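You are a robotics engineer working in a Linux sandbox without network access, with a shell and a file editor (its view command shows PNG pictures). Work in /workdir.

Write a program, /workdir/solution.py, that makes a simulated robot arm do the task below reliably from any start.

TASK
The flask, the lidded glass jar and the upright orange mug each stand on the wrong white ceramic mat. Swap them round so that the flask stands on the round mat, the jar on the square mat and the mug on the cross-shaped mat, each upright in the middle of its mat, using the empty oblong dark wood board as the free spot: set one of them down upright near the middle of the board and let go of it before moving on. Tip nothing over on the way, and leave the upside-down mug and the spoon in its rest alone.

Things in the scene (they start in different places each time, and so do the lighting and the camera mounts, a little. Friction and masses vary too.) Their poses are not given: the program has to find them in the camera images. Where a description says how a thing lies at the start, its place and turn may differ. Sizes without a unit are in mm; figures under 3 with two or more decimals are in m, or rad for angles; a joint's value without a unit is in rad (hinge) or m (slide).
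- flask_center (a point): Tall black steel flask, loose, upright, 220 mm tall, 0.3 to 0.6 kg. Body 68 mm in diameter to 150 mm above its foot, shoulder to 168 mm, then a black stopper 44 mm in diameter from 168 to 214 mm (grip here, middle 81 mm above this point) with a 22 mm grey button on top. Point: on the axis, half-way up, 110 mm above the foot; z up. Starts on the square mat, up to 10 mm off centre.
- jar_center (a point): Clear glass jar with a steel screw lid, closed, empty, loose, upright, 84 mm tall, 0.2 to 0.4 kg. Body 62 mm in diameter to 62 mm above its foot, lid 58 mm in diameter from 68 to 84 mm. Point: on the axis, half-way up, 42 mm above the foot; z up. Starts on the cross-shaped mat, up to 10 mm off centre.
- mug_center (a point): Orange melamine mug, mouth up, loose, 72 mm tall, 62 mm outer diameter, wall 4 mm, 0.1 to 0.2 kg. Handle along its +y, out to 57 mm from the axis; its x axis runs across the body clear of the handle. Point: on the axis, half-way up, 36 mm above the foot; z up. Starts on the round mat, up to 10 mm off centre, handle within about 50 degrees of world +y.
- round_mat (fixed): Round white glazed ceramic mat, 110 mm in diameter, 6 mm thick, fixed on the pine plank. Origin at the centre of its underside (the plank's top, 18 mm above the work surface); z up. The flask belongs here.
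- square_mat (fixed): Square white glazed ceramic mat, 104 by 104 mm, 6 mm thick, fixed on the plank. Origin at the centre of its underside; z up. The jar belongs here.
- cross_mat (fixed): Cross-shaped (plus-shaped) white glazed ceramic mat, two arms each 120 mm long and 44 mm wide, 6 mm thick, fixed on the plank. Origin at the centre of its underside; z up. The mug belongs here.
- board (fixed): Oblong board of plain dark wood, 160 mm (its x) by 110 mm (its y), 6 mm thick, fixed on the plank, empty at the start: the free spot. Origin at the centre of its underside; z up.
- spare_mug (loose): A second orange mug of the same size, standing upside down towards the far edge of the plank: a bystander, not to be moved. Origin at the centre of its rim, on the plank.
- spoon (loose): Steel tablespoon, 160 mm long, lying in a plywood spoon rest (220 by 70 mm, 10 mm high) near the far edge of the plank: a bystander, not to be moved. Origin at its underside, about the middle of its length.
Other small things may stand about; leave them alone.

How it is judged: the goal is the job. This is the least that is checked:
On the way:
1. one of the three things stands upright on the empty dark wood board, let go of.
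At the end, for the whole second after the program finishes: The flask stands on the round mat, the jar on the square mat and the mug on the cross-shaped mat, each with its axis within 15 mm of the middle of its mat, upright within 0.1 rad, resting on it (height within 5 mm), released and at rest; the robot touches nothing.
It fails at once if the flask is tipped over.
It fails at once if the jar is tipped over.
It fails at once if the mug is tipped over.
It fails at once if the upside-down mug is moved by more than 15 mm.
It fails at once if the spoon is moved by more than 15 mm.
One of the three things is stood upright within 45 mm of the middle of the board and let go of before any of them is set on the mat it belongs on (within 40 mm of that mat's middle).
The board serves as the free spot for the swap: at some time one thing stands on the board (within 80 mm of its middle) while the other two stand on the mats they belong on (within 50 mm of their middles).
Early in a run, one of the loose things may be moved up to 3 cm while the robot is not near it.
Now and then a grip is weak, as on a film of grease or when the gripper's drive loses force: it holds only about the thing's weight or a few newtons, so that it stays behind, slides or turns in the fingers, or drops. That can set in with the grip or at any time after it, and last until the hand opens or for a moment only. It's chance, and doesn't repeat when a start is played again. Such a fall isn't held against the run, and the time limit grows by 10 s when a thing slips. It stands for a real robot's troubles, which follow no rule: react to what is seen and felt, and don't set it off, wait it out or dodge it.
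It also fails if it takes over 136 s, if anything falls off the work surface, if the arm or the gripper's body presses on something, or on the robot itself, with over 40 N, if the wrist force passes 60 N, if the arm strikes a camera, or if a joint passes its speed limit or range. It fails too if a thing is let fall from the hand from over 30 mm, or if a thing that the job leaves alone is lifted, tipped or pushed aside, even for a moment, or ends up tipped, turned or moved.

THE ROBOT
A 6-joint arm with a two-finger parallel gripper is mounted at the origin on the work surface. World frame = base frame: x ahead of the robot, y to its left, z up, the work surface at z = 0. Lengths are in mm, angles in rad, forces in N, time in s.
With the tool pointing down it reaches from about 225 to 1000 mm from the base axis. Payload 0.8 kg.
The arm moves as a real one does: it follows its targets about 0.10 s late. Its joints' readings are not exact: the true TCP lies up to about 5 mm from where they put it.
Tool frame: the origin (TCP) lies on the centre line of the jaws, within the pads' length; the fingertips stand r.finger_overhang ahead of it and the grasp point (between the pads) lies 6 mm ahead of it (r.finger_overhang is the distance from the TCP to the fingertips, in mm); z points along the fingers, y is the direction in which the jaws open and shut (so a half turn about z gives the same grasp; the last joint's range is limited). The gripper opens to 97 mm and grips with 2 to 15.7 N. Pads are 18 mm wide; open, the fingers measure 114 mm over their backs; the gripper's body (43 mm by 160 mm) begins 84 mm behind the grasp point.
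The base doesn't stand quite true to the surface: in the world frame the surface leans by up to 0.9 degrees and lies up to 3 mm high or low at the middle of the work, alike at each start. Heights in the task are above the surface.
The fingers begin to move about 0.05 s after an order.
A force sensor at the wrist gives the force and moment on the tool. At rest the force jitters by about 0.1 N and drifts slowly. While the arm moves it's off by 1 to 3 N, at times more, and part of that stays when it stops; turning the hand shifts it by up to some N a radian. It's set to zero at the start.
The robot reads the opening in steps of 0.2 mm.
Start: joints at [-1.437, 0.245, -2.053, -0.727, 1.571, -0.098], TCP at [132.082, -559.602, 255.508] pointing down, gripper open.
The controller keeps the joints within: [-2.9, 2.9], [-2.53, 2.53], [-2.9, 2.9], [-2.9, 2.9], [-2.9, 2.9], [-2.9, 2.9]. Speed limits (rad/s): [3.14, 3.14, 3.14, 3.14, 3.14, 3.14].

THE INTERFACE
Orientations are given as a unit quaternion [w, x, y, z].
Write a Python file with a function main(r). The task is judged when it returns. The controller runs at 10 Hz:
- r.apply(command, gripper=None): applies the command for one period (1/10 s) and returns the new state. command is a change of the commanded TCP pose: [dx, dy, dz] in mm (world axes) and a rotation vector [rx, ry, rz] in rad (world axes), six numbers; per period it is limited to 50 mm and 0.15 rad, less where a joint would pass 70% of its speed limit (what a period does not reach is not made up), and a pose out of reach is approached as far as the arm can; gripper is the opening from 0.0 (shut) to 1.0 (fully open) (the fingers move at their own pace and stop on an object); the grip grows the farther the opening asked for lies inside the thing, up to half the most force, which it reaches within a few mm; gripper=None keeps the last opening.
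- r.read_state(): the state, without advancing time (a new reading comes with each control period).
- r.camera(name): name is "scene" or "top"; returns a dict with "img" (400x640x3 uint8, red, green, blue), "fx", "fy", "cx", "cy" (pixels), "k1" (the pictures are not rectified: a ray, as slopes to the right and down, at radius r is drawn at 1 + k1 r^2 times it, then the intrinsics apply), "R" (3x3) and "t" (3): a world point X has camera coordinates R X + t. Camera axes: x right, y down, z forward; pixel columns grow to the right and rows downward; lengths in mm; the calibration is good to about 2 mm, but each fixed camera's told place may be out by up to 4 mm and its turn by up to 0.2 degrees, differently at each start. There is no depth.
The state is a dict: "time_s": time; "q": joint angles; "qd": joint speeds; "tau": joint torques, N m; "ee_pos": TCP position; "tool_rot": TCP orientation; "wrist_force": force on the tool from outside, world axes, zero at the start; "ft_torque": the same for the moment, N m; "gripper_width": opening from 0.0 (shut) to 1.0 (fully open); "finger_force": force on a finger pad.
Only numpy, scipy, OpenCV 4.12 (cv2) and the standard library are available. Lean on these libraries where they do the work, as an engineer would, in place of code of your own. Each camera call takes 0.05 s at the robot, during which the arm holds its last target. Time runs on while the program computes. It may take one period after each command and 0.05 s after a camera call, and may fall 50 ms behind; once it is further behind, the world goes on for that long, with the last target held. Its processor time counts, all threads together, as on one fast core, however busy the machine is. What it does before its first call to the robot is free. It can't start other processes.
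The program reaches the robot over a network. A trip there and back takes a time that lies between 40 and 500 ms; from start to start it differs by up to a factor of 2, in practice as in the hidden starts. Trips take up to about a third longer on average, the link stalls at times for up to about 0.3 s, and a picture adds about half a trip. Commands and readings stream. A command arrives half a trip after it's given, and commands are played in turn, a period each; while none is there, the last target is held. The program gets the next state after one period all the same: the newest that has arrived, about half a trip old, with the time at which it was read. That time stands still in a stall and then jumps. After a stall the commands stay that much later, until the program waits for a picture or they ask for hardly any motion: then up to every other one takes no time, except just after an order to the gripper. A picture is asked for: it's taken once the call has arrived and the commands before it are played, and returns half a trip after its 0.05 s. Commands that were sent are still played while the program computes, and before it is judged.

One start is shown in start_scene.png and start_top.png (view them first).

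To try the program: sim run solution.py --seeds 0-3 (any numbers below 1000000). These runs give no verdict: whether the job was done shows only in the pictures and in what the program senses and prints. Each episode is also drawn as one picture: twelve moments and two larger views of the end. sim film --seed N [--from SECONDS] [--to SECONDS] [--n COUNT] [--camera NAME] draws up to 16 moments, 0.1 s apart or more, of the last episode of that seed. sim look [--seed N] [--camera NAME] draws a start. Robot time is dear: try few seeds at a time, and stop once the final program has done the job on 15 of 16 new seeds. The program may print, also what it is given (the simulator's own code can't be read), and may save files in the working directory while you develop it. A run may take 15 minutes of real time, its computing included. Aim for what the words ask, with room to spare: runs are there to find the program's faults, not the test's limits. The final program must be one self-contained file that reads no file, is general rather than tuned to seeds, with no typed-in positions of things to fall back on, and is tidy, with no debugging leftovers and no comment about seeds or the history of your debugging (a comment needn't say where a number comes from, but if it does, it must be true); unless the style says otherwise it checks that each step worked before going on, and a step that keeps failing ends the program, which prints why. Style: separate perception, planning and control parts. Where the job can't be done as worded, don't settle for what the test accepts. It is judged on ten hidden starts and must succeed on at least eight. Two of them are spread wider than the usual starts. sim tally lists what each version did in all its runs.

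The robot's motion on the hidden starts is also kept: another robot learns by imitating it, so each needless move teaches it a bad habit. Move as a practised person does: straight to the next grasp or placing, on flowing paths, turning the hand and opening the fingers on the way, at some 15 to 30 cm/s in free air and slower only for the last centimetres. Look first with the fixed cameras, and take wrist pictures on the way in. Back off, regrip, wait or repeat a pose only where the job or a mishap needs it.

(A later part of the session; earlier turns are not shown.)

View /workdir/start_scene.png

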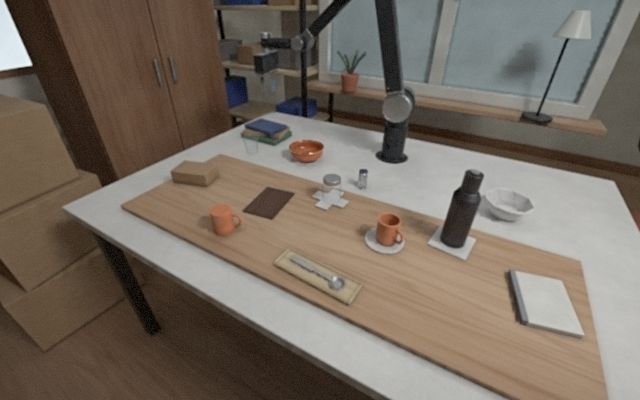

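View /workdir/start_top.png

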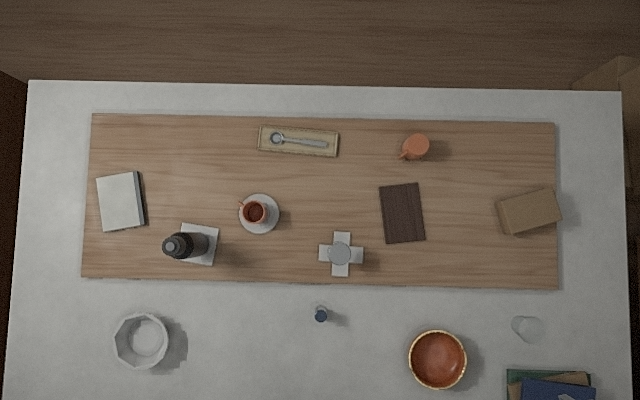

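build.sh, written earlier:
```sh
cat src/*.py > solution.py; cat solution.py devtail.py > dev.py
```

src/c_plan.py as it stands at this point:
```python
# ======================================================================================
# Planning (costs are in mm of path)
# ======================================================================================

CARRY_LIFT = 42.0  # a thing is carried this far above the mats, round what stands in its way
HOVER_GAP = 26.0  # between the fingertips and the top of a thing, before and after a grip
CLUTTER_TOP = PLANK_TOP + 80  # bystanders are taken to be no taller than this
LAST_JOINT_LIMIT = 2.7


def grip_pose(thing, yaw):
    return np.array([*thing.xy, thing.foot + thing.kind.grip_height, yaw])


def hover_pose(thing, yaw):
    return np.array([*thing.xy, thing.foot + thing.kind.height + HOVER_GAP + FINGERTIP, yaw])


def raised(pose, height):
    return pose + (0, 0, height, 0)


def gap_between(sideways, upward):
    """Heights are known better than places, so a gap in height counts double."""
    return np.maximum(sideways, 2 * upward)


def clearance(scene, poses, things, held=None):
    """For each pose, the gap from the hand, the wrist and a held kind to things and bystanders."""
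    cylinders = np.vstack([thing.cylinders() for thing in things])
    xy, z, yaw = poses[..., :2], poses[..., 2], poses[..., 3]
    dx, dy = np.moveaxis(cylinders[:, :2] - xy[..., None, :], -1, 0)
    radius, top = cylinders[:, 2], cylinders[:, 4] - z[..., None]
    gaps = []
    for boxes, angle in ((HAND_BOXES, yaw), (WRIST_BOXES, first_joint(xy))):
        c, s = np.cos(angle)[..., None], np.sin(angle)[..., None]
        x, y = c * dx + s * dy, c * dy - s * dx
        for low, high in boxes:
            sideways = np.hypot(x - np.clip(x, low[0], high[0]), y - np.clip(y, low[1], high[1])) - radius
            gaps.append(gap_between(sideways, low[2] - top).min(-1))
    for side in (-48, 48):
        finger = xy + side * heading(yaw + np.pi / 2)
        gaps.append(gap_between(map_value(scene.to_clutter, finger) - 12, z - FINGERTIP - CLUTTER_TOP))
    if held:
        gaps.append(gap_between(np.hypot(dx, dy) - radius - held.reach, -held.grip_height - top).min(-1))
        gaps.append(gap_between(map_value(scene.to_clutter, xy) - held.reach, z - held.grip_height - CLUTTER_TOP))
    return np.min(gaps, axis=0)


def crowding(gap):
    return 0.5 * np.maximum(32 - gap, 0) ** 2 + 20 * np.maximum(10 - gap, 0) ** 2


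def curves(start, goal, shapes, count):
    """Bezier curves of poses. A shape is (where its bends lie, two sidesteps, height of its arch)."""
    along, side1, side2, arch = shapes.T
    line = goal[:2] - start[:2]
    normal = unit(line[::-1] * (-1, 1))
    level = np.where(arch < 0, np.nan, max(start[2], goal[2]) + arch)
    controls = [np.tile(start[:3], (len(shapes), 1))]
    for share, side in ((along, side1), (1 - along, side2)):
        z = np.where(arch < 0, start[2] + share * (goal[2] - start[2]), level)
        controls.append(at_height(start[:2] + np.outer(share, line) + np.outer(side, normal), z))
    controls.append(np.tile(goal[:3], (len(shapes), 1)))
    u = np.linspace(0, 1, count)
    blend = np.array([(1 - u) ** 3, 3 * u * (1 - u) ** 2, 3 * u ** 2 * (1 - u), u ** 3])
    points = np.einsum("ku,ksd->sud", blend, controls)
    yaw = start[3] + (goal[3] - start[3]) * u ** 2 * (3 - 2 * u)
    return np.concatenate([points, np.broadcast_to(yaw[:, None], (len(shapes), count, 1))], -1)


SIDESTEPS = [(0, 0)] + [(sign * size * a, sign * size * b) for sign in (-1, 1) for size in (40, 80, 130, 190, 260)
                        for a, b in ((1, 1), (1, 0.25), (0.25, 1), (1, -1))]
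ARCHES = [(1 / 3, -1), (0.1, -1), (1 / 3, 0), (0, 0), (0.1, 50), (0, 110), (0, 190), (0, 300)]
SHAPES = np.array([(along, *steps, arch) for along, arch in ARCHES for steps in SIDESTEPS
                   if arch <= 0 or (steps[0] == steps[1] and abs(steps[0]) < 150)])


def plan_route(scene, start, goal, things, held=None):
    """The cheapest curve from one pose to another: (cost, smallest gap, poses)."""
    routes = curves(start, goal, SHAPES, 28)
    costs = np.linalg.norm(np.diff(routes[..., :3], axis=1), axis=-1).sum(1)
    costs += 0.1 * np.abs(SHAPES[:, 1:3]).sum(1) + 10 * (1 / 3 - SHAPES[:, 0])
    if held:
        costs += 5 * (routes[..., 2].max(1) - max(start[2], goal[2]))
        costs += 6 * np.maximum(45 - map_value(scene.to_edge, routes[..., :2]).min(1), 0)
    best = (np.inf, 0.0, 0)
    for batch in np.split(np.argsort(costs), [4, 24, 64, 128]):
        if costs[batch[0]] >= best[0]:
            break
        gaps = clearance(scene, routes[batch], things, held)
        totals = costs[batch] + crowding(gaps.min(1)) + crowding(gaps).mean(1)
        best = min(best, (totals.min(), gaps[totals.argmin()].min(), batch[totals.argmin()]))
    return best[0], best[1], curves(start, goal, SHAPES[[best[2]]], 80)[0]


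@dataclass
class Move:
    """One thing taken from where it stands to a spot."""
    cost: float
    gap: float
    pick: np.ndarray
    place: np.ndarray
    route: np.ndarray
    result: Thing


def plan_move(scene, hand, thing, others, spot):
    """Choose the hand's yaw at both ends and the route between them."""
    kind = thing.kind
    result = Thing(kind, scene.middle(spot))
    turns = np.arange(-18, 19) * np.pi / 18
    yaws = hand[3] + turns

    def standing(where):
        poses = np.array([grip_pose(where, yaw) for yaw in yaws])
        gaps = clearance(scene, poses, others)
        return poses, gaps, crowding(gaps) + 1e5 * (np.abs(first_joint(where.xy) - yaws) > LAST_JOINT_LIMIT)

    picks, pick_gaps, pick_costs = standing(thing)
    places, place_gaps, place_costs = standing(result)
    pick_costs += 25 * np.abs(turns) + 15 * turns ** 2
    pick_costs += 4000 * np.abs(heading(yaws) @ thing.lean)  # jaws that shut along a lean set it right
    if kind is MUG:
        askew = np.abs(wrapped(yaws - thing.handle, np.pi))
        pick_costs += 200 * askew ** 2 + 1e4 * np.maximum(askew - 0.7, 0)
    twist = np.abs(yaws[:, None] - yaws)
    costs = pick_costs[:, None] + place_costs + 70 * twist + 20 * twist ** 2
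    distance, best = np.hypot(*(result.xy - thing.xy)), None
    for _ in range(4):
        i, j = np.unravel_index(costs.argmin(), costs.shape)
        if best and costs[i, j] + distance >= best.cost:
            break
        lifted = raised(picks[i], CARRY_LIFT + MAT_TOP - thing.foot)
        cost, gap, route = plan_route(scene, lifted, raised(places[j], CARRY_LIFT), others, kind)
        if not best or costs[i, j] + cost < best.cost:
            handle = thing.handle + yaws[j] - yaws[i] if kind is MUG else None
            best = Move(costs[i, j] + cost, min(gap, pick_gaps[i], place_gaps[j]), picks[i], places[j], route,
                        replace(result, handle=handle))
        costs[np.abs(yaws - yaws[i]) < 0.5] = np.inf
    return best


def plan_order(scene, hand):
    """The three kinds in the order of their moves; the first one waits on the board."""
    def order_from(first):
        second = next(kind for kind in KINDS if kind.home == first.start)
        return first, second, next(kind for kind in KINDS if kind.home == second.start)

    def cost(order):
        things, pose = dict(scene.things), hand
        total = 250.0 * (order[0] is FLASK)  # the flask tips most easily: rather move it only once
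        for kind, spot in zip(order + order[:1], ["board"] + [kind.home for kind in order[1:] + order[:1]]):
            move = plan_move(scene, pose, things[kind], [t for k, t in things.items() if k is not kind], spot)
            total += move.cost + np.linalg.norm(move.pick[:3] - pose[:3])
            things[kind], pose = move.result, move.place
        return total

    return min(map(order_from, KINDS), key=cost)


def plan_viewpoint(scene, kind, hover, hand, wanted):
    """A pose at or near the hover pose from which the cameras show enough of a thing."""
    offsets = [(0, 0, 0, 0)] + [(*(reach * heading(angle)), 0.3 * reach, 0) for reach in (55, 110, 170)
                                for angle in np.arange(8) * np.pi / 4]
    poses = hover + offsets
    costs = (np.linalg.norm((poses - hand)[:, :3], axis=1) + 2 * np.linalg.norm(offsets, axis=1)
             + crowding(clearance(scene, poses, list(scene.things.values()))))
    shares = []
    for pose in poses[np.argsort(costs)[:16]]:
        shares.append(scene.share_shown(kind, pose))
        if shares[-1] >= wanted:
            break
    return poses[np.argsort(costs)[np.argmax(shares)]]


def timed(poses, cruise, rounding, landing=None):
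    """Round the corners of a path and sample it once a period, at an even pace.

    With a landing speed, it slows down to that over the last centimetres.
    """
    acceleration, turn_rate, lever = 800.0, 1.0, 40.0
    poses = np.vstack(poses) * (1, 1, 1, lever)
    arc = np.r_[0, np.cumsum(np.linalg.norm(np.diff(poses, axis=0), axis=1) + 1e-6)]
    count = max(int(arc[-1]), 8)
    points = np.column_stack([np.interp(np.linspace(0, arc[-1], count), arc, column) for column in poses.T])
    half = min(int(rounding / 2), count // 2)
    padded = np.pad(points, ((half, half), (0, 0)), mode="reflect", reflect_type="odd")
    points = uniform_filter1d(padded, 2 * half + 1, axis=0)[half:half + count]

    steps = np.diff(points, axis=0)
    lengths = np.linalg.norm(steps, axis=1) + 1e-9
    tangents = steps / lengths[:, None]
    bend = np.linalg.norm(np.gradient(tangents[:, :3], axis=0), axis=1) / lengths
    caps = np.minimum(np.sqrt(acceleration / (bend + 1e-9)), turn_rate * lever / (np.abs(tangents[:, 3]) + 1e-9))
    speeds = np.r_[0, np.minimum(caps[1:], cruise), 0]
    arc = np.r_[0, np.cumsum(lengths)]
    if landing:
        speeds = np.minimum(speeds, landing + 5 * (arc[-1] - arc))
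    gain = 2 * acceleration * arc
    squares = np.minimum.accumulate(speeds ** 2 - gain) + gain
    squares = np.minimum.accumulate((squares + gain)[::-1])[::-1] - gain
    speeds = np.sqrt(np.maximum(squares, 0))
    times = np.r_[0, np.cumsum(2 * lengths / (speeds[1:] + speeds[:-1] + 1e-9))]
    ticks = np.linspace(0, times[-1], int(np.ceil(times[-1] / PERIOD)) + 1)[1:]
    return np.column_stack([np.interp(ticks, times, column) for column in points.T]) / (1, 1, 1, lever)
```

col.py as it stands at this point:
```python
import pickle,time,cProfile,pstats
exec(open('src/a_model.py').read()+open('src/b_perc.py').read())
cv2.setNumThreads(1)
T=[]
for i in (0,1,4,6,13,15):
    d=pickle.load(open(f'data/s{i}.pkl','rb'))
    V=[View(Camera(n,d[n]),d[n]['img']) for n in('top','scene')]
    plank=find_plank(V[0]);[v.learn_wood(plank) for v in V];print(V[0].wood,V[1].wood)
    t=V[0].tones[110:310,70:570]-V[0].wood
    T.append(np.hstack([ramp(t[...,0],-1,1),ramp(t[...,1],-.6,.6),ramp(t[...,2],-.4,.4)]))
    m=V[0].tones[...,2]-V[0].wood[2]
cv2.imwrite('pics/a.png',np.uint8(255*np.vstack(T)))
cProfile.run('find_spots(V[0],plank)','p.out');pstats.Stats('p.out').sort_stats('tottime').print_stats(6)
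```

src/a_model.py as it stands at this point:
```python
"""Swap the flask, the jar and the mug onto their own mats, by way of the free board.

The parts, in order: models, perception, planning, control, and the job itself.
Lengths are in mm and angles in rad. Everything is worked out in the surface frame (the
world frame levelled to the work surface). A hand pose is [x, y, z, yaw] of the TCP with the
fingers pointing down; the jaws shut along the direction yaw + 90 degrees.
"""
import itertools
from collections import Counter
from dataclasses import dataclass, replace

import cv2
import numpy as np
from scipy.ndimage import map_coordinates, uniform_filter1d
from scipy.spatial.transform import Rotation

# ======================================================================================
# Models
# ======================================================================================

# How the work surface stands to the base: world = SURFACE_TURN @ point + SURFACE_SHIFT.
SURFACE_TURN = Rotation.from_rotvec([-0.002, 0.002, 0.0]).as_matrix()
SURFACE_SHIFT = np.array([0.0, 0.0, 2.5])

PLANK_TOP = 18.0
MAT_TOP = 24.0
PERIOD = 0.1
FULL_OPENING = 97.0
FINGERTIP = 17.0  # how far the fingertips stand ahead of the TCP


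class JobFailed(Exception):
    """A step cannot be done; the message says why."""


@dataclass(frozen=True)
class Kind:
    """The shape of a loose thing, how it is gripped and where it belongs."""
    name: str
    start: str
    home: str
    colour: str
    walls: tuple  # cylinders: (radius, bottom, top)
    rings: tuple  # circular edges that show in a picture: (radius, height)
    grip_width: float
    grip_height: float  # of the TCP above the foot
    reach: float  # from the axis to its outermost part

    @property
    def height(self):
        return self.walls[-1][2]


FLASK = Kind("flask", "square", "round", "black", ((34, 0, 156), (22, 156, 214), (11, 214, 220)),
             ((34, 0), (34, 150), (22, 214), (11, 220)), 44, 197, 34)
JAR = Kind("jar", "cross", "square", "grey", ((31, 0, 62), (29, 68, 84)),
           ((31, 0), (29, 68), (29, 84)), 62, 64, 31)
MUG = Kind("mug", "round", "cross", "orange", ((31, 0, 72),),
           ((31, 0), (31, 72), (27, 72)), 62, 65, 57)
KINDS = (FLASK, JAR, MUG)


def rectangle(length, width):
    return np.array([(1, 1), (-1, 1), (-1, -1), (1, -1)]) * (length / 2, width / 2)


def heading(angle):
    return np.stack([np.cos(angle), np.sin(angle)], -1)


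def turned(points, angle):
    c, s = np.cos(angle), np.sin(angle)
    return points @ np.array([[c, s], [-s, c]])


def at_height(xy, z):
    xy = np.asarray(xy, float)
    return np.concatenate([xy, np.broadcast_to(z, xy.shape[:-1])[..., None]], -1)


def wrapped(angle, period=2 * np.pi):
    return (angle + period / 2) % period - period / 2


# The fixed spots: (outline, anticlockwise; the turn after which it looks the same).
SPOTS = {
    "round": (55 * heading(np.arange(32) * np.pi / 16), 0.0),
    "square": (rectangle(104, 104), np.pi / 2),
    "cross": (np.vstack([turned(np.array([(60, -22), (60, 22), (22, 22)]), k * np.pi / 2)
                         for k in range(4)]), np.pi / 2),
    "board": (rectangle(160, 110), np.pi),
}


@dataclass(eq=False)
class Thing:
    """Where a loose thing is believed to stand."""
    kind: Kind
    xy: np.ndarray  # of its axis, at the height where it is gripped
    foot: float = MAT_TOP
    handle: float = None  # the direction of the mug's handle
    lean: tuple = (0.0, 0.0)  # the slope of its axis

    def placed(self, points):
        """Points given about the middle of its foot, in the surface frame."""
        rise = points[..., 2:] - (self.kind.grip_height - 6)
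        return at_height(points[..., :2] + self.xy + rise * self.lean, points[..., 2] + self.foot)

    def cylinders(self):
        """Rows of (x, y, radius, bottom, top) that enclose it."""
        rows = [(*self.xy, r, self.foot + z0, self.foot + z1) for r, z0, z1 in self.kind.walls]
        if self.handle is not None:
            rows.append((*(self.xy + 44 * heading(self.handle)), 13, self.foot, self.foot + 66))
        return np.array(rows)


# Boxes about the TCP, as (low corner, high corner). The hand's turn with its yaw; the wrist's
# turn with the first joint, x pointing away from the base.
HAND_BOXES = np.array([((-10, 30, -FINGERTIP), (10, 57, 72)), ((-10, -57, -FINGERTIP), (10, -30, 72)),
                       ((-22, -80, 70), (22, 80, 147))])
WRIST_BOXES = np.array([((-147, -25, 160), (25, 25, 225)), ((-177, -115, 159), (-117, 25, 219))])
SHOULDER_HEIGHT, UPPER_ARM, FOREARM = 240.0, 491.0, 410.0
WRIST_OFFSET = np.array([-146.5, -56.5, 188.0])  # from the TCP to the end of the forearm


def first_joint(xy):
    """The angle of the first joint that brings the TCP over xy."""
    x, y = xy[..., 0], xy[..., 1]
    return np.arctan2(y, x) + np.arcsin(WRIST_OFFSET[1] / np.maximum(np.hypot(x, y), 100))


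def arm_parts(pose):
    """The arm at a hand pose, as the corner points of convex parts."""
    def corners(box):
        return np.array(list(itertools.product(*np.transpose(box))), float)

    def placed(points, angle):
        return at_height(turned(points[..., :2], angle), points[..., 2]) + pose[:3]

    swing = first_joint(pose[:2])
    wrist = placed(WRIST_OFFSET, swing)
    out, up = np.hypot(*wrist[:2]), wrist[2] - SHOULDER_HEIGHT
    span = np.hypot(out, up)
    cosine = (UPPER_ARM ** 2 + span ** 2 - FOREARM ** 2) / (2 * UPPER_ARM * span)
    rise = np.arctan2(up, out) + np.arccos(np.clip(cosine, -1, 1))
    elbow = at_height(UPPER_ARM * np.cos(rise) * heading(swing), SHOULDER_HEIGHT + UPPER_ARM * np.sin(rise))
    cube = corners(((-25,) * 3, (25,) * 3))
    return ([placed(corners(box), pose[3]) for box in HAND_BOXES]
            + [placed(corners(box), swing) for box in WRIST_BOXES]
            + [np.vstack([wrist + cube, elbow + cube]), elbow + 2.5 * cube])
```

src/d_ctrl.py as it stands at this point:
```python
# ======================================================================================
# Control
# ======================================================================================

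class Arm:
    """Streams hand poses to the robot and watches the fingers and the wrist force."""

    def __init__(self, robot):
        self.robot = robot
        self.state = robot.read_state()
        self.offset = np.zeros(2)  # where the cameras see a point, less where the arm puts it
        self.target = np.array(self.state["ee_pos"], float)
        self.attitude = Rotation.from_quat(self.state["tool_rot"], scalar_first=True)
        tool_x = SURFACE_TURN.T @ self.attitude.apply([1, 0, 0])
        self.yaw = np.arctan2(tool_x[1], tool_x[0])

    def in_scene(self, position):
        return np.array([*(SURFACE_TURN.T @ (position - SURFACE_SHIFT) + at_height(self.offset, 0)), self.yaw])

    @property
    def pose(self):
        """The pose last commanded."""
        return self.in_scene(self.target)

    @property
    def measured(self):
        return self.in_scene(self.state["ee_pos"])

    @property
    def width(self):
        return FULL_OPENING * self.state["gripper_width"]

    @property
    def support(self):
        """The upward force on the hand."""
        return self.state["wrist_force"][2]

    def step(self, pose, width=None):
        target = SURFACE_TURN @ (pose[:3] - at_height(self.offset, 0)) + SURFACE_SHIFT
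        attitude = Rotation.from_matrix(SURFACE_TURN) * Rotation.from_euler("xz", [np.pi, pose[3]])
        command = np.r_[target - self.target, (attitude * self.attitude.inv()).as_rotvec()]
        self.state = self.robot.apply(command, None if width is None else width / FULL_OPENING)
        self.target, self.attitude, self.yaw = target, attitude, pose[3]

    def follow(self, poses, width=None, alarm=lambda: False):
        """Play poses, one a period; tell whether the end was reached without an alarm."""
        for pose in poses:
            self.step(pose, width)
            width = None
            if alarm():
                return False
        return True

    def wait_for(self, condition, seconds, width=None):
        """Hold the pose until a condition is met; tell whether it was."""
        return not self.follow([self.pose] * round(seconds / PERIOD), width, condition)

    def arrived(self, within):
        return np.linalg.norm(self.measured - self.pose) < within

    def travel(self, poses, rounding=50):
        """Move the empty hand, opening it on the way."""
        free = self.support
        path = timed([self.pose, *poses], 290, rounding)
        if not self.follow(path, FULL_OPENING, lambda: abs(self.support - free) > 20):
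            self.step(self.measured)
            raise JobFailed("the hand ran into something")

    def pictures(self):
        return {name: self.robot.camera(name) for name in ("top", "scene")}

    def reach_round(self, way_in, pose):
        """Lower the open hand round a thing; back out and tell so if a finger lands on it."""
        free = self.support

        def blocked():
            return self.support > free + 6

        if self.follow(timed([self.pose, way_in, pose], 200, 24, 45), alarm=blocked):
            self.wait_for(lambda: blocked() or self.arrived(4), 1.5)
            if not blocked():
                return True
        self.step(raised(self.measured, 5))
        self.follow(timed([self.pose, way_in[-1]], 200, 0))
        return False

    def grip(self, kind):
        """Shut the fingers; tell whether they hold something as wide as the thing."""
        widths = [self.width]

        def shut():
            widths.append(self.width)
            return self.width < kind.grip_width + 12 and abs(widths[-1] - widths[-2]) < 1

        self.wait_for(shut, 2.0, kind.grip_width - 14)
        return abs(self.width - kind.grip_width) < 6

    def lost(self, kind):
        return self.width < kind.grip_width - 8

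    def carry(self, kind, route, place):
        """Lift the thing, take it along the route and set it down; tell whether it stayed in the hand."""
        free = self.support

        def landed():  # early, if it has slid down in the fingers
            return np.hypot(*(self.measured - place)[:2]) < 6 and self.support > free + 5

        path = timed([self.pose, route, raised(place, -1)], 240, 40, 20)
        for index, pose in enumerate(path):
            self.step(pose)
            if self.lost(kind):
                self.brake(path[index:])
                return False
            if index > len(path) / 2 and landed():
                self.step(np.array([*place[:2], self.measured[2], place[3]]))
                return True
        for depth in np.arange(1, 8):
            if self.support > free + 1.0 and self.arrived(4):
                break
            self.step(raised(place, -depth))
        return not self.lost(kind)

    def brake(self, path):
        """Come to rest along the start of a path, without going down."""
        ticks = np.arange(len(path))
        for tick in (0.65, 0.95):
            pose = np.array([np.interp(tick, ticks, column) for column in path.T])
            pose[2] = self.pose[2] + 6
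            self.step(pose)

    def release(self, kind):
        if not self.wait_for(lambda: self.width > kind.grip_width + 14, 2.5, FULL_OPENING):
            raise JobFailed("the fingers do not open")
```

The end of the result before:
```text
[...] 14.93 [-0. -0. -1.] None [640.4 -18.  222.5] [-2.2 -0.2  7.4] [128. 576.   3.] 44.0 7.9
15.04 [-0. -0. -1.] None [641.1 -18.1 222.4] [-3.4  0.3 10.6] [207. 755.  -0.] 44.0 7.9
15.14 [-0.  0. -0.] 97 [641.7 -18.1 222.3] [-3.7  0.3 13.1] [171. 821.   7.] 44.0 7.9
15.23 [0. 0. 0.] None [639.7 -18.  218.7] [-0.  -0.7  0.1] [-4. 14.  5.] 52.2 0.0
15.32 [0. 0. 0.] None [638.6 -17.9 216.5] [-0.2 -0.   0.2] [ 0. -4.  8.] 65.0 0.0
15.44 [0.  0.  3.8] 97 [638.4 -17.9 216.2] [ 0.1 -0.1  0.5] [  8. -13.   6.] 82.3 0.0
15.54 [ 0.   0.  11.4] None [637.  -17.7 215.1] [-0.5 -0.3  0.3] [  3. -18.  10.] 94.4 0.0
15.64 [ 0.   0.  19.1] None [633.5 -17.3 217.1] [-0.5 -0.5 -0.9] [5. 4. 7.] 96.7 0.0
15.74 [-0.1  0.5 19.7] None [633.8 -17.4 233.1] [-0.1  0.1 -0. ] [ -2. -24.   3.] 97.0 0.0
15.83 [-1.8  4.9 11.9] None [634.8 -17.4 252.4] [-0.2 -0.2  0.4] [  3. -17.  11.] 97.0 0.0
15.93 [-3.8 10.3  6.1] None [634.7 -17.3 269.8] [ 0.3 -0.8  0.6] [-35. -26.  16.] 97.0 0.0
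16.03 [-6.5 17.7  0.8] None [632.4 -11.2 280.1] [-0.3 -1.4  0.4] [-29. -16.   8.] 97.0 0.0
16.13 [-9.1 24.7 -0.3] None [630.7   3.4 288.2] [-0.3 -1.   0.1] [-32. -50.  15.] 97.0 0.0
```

```bash
cd /workdir; python3 - <<'E'
import re
s=open('src/c_plan.py').read()
s=s.replace('''    if held:
        gaps.append(gap_between(np.hypot(dx, dy) - radius - held.reach, -held.grip_height - top).min(-1))
        gaps.append(gap_between(map_value(scene.to_clutter, xy) - held.reach, z - held.grip_height - CLUTTER_TOP))
''','''    for ahead, aside, size, bottom in held:
        middle = xy + ahead * heading(yaw) + aside * heading(yaw + np.pi / 2)
        sideways = np.linalg.norm(cylinders[:, :2] - middle[..., None, :], axis=-1) - radius - size
        gaps.append(gap_between(sideways, bottom - top).min(-1))
        gaps.append(gap_between(map_value(scene.to_clutter, middle) - size, z + bottom - CLUTTER_TOP))
''').replace('held=None','held=()').replace('a held kind','a held thing').replace('''def gap_between''','''def in_hand(thing, pose):
    """The cylinders of a thing gripped at a pose, as (x, y, radius, bottom) about the TCP."""
    return [(*turned(row[:2] - pose[:2], -pose[3]), row[2], row[3] - pose[2]) for row in thing.cylinders()]


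def gap_between''').replace('''CARRY_LIFT), others, kind)''','''CARRY_LIFT), others,
                                      in_hand(thing, picks[i]))''')
open('src/c_plan.py','w').write(s)
s=open('src/a_model.py').read()
s=s.replace("    reach: float  # from the axis to its outermost part\n","").replace("197, 34)","197)").replace("64, 31)","64)").replace("65, 57)","65)")
open('src/a_model.py','w').write(s)
s=open('src/d_ctrl.py').read()
s=s.replace('''        for depth in np.arange(1, 8):
            if self.support > free + 1.0 and self.arrived(4):
                break
''','''        for depth in np.arange(2, 12):
            if self.support > free + 0.7 and self.measured[2] < place[2] + 6:
                break
''').replace("raised(place, -1)]","place]").replace("np.arange(2, 12)","np.arange(1, 11)")
open('src/d_ctrl.py','w').write(s)
E
sh build.sh; python3 tq.py | cut -c1-220; sim run dev.py --seeds 0,1,5,6,8,15
```

```text
0 0.34 0.17  | flask gap 93/40 up 42 tw 0.0 vp 0 | jar gap 21/38 up 42 tw 0.0 vp 0 | mug gap 29/37 up 42 tw 0.0 vp 0 | flask gap 75/41 up 42 tw 0.0 vp 0
1 0.27 0.33  | mug gap 24/52 up 42 tw 0.0 vp 0 | flask gap 29/37 up 42 tw 0.0 vp 0 | jar gap 62/35 up 42 tw 0.0 vp 0 | mug gap 26/40 up 42 tw 0.0 vp 0
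2 0.26 0.09  | mug gap 78/52 up 42 tw 0.0 vp 0 | flask gap 94/30 up 42 tw 0.0 vp 0 | jar gap 68/49 up 42 tw 0.0 vp 0 | mug gap 36/40 up 42 tw 0.0 vp 0
3 0.25 0.17  | flask gap 56/45 up 42 tw 0.0 vp 0 | jar gap 71/32 up 42 tw 0.0 vp 0 | mug gap 35/52 up 42 tw 0.0 vp 57 | flask gap 104/30 up 42 tw 0.0 vp 0
4 0.26 0.21  | mug gap 182/52 up 42 tw 0.0 vp 0 | flask gap 40/49 up 42 tw 0.0 vp 0 | jar gap 77/32 up 42 tw 0.0 vp 0 | mug gap 44/45 up 42 tw 0.0 vp 0
5 0.25 0.17  | jar gap 31/52 up 42 tw 0.0 vp 0 | mug gap 20/42 up 42 tw 0.0 vp 0 | flask gap 42/31 up 42 tw 0.0 vp 0 | jar gap 87/45 up 42 tw 0.0 vp 0
6 0.24 0.15  | mug gap 56/52 up 42 tw 0.0 vp 0 | flask gap 110/44 up 42 tw 0.0 vp 0 | jar gap 30/49 up 42 tw 0.0 vp 0 | mug gap 12/43 up 42 tw 0.0 vp 0
7 0.24 0.30  | jar gap 26/52 up 42 tw 0.0 vp 0 | mug gap 92/31 up 42 tw 0.0 vp 0 | flask gap 107/50 up 42 tw 0.0 vp 0 | jar gap 93/28 up 42 tw 0.0 vp 0
8 0.25 0.24  | jar gap 19/52 up 42 tw 0.0 vp 0 | mug gap 36/39 up 42 tw 0.0 vp 0 | flask gap 82/30 up 42 tw 0.0 vp 0 | jar gap 33/35 up 42 tw 0.0 vp 0
9 0.26 0.26  | mug gap 28/52 up 42 tw 0.0 vp 0 | flask gap 122/44 up 42 tw 0.0 vp 0 | jar gap 34/32 up 42 tw 0.0 vp 0 | mug gap 74/43 up 42 tw 0.0 vp 0
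10 0.27 0.22  | jar gap 34/52 up 42 tw 0.0 vp 0 | mug gap 158/40 up 42 tw 0.0 vp 0 | flask gap 111/30 up 42 tw 0.0 vp 0 | jar gap 100/32 up 42 tw 0.0 vp 0
11 0.27 0.20  | jar gap 33/52 up 42 tw 0.0 vp 0 | mug gap 55/43 up 42 tw 0.0 vp 0 | flask gap 24/30 up 42 tw 0.0 vp 0 | jar gap 33/46 up 42 tw 0.0 vp 0
12 0.27 0.18  | jar gap 65/45 up 42 tw 0.0 vp 0 | mug gap 76/40 up 42 tw 0.0 vp 0 | flask gap 32/30 up 42 tw 0.0 vp 0 | jar gap 121/46 up 42 tw 0.0 vp 57
13 0.29 0.13  | mug gap 31/52 up 42 tw 0.0 vp 0 | flask gap 113/44 up 42 tw 0.0 vp 0 | jar gap 70/32 up 42 tw 0.0 vp 0 | mug gap 82/43 up 42 tw 0.0 vp 0
14 0.27 0.27  | jar gap 40/52 up 42 tw 0.0 vp 0 | mug gap 90/29 up 42 tw 0.0 vp 0 | flask gap 100/30 up 42 tw 0.0 vp 0 | jar gap 80/30 up 42 tw 0.0 vp 0
15 0.28 0.20  | jar gap 106/52 up 42 tw 0.0 vp 0 | mug gap 64/52 up 42 tw 0.0 vp 57 | flask gap 46/30 up 42 tw 0.0 vp 0 | jar gap 16/48 up 42 tw 0.0 vp 0
seed 0: ran (31.99 s, 1.0 s of it while the program computed)
  peaks (forces smoothed over 0.04 s; joint_speed as a share of its limit): {'wrist_N': 11.72, 'joint_speed': 0.34}
  printed:
       t=3.4-7.9 gap 93 yaw -1.34>-1.34 top 42 dz -2.9 off [0. 0.] flask to board: set down
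       t=10.1-15.4 gap 23 yaw -1.34>-1.34 top 42 dz -1.4 off [4.5 1.1] jar to square: set down
       t=17.4 jar moved [ 28.5 -13. ] match 0.35 share 0.35 ok=False lean=[0. 0.] foot 24.0
       t=17.4-21.9 gap 32 yaw -1.69>-1.69 top 42 dz -1.5 off [4.5 1.1] mug to cross: set down
       t=24.1-28.9 gap 76 yaw -1.69>-1.69 top 42 dz -4.6 off [2.8 2.5] flask to round: set down
    done: each thing was seen in the middle of its own mat
       final {'flask': [4.5, 0.0], 'jar': [-2.5, -8.5], 'mug': [-4.0, 2.0]}
       log 2
seed 1: ran (31.89 s, 1.12 s of it while the program computed)
  peaks (forces smoothed over 0.04 s; joint_speed as a share of its limit): {'wrist_N': 9.89, 'joint_speed': 0.19}
  printed:
       t=3.5-9.4 gap 29 yaw -0.82>-0.82 top 42 dz -2.8 off [0. 0.] mug to board: set down
       t=11.5-16.3 gap 29 yaw -0.82>-0.82 top 42 dz -1.5 off [3.1 2.9] flask to round: set down
       t=18.4 jar moved [-4.  -0.5] match 0.25 share 1.17 ok=True lean=[0. 0.] foot 24.0
       t=18.4-22.3 gap 61 yaw -0.82>-0.82 top 42 dz -2.7 off [4.1 3.9] jar to square: set down
       t=24.2-29.3 gap 28 yaw -0.82>-0.82 top 42 dz -2.0 off [4.1 3.8] mug to cross: set down
    done: each thing was seen in the middle of its own mat
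       final {'flask': [1.5, 2.0], 'jar': [2.5, -4.0], 'mug': [0.5, -3.0]}
       log 1
seed 5: ran (43.7 s, 1.38 s of it while the program computed)
  peaks (forces smoothed over 0.04 s; joint_speed as a share of its limit): {'wrist_N': 15.48, 'joint_speed': 0.39}
  printed:
       t=3.9 jar moved [1. 0.] match 0.29 share 1.42 ok=True lean=[0. 0.] foot 24.0
       t=3.9-9.5 gap 33 yaw -1.34>-1.34 top 42 dz -2.0 off [0. 0.] jar to board: set down
       t=11.8-17.6 gap 19 yaw -2.21>-2.21 top 42 dz -2.5 off [-0.3 -0.1] mug to cross: set down
       t=23.5 flask moved [ -6. -13.] match 0.47 share 1.12 ok=True lean=[0. 0.] foot 24.0
       t=19.6-23.5 gap 43 yaw -2.21>-2.21 top 42 dz 85.4 off [-0.5  0.4] flask to round: it slipped out of the fingers
       t=24.4-29.6 gap 41 yaw -2.21>-2.21 top 42 dz -3.9 off [-0.5  0.4] flask to round: set down
       t=35.7 jar moved [14. 20.] match 0.48 share 1.07 ok=True lean=[0. 0.] foot 24.0
       t=31.9-35.7 gap 84 yaw -2.21>-2.21 top 42 dz 80.7 off [-1.2  1.3] jar to square: it slipped out of the fingers
       t=36.6-41.0 gap 86 yaw -2.21>-2.21 top 42 dz -1.4 off [-1.2  1.3] jar to square: set down
       t=42.3 jar moved [5.  6.5] match 0.39 share 1.51 ok=True lean=[0. 0.] foot 24.0
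    done: each thing was seen in the middle of its own mat
       final {'flask': [-1.5, 0.5], 'jar': [5.0, 6.5], 'mug': [0.0, -0.5]}
       log 5
seed 6: ran (35.26 s, 1.1 s of it while the program computed)
  peaks (forces smoothed over 0.04 s; joint_speed as a share of its limit): {'wrist_N': 14.19, 'joint_speed': 0.3}
  printed:
       t=4.6-9.2 gap 57 yaw -1.69>-1.69 top 42 dz -1.6 off [0. 0.] mug to board: set down
       t=11.5 mug moved [0.5 6. ] match 0.66 share 1.21 ok=True lean=[0. 0.] foot 24.0
       t=11.5-16.1 gap 107 yaw -1.69>-1.69 top 42 dz -0.4 off [-0.2  0. ] flask to round: set down
       t=18.8-24.4 gap 34 yaw -1.69>-1.69 top 42 dz -4.4 off [-1.4  0.2] jar to square: set down
       t=26.6-32.5 gap 11 yaw -1.69>-1.69 top 42 dz -1.8 off [-1.4  0.2] mug to cross: set down
       t=33.9 mug moved [-4.  5.] match 0.58 share 1.49 ok=True lean=[0. 0.] foot 24.0
    done: each thing was seen in the middle of its own mat
       final {'flask': [-2.0, -3.0], 'jar': [0.0, 0.0], 'mug': [-4.0, 5.0]}
       log 3
seed 8: ran (31.89 s, 0.86 s of it while the program computed)
  peaks (forces smoothed over 0.04 s; joint_speed as a share of its limit): {'wrist_N': 14.26, 'joint_speed': 0.39}
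  printed:
       t=4.6-10.0 gap 27 yaw -2.39>-2.39 top 42 dz -1.6 off [0. 0.] jar to board: set down
       t=12.8-16.4 gap 92 yaw -1.51>-1.51 top 42 dz -2.0 off [ 0.6 -0.6] mug to cross: set down
       t=18.8-23.0 gap 109 yaw -1.51>-1.51 top 42 dz -4.9 off [ 1.4 -0.1] flask to round: set down
       t=25.6-29.4 gap 95 yaw -1.51>-1.51 top 42 dz -1.7 off [2.9 0.4] jar to square: set down
    done: each thing was seen in the middle of its own mat
       final {'flask': [1.0, 2.0], 'jar': [-2.0, 2.5], 'mug': [1.0, 3.0]}
       log 4
seed 15: ran (32.8 s, 0.62 s of it while the program computed)
  peaks (forces smoothed over 0.04 s; joint_speed as a share of its limit): {'wrist_N': 13.69, 'joint_speed': 0.25}
  printed:
       t=4.1-8.5 gap 107 yaw -1.34>-1.34 top 42 dz -4.9 off [0. 0.] jar to board: set down
       t=10.7-14.9 gap 63 yaw -1.34>-1.34 top 42 dz -1.5 off [0.8 0.2] mug to cross: set down
       t=17.7-22.0 gap 51 yaw -1.34>-1.34 top 42 dz -3.4 off [-0.5 -0.1] flask to round: set down
       t=24.7-30.3 gap 20 yaw -0.29>-0.29 top 42 dz -1.5 off [1.  0.2] jar to square: set down
    done: each thing was seen in the middle of its own mat
       final {'flask': [3.5, 0.0], 'jar': [2.5, 2.5], 'mug': [-2.0, -1.0]}
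       log 6
seed 0 drawn, picture: /workdir/pics/film_24_0.png
seed 1 drawn, picture: /workdir/pics/film_24_1.png
seed 5 drawn, picture: /workdir/pics/film_24_5.png
seed 6 drawn, picture: /workdir/pics/film_24_6.png
seed 8 drawn, picture: /workdir/pics/film_24_8.png
seed 15 drawn, picture: /workdir/pics/film_24_15.png
6 run
```

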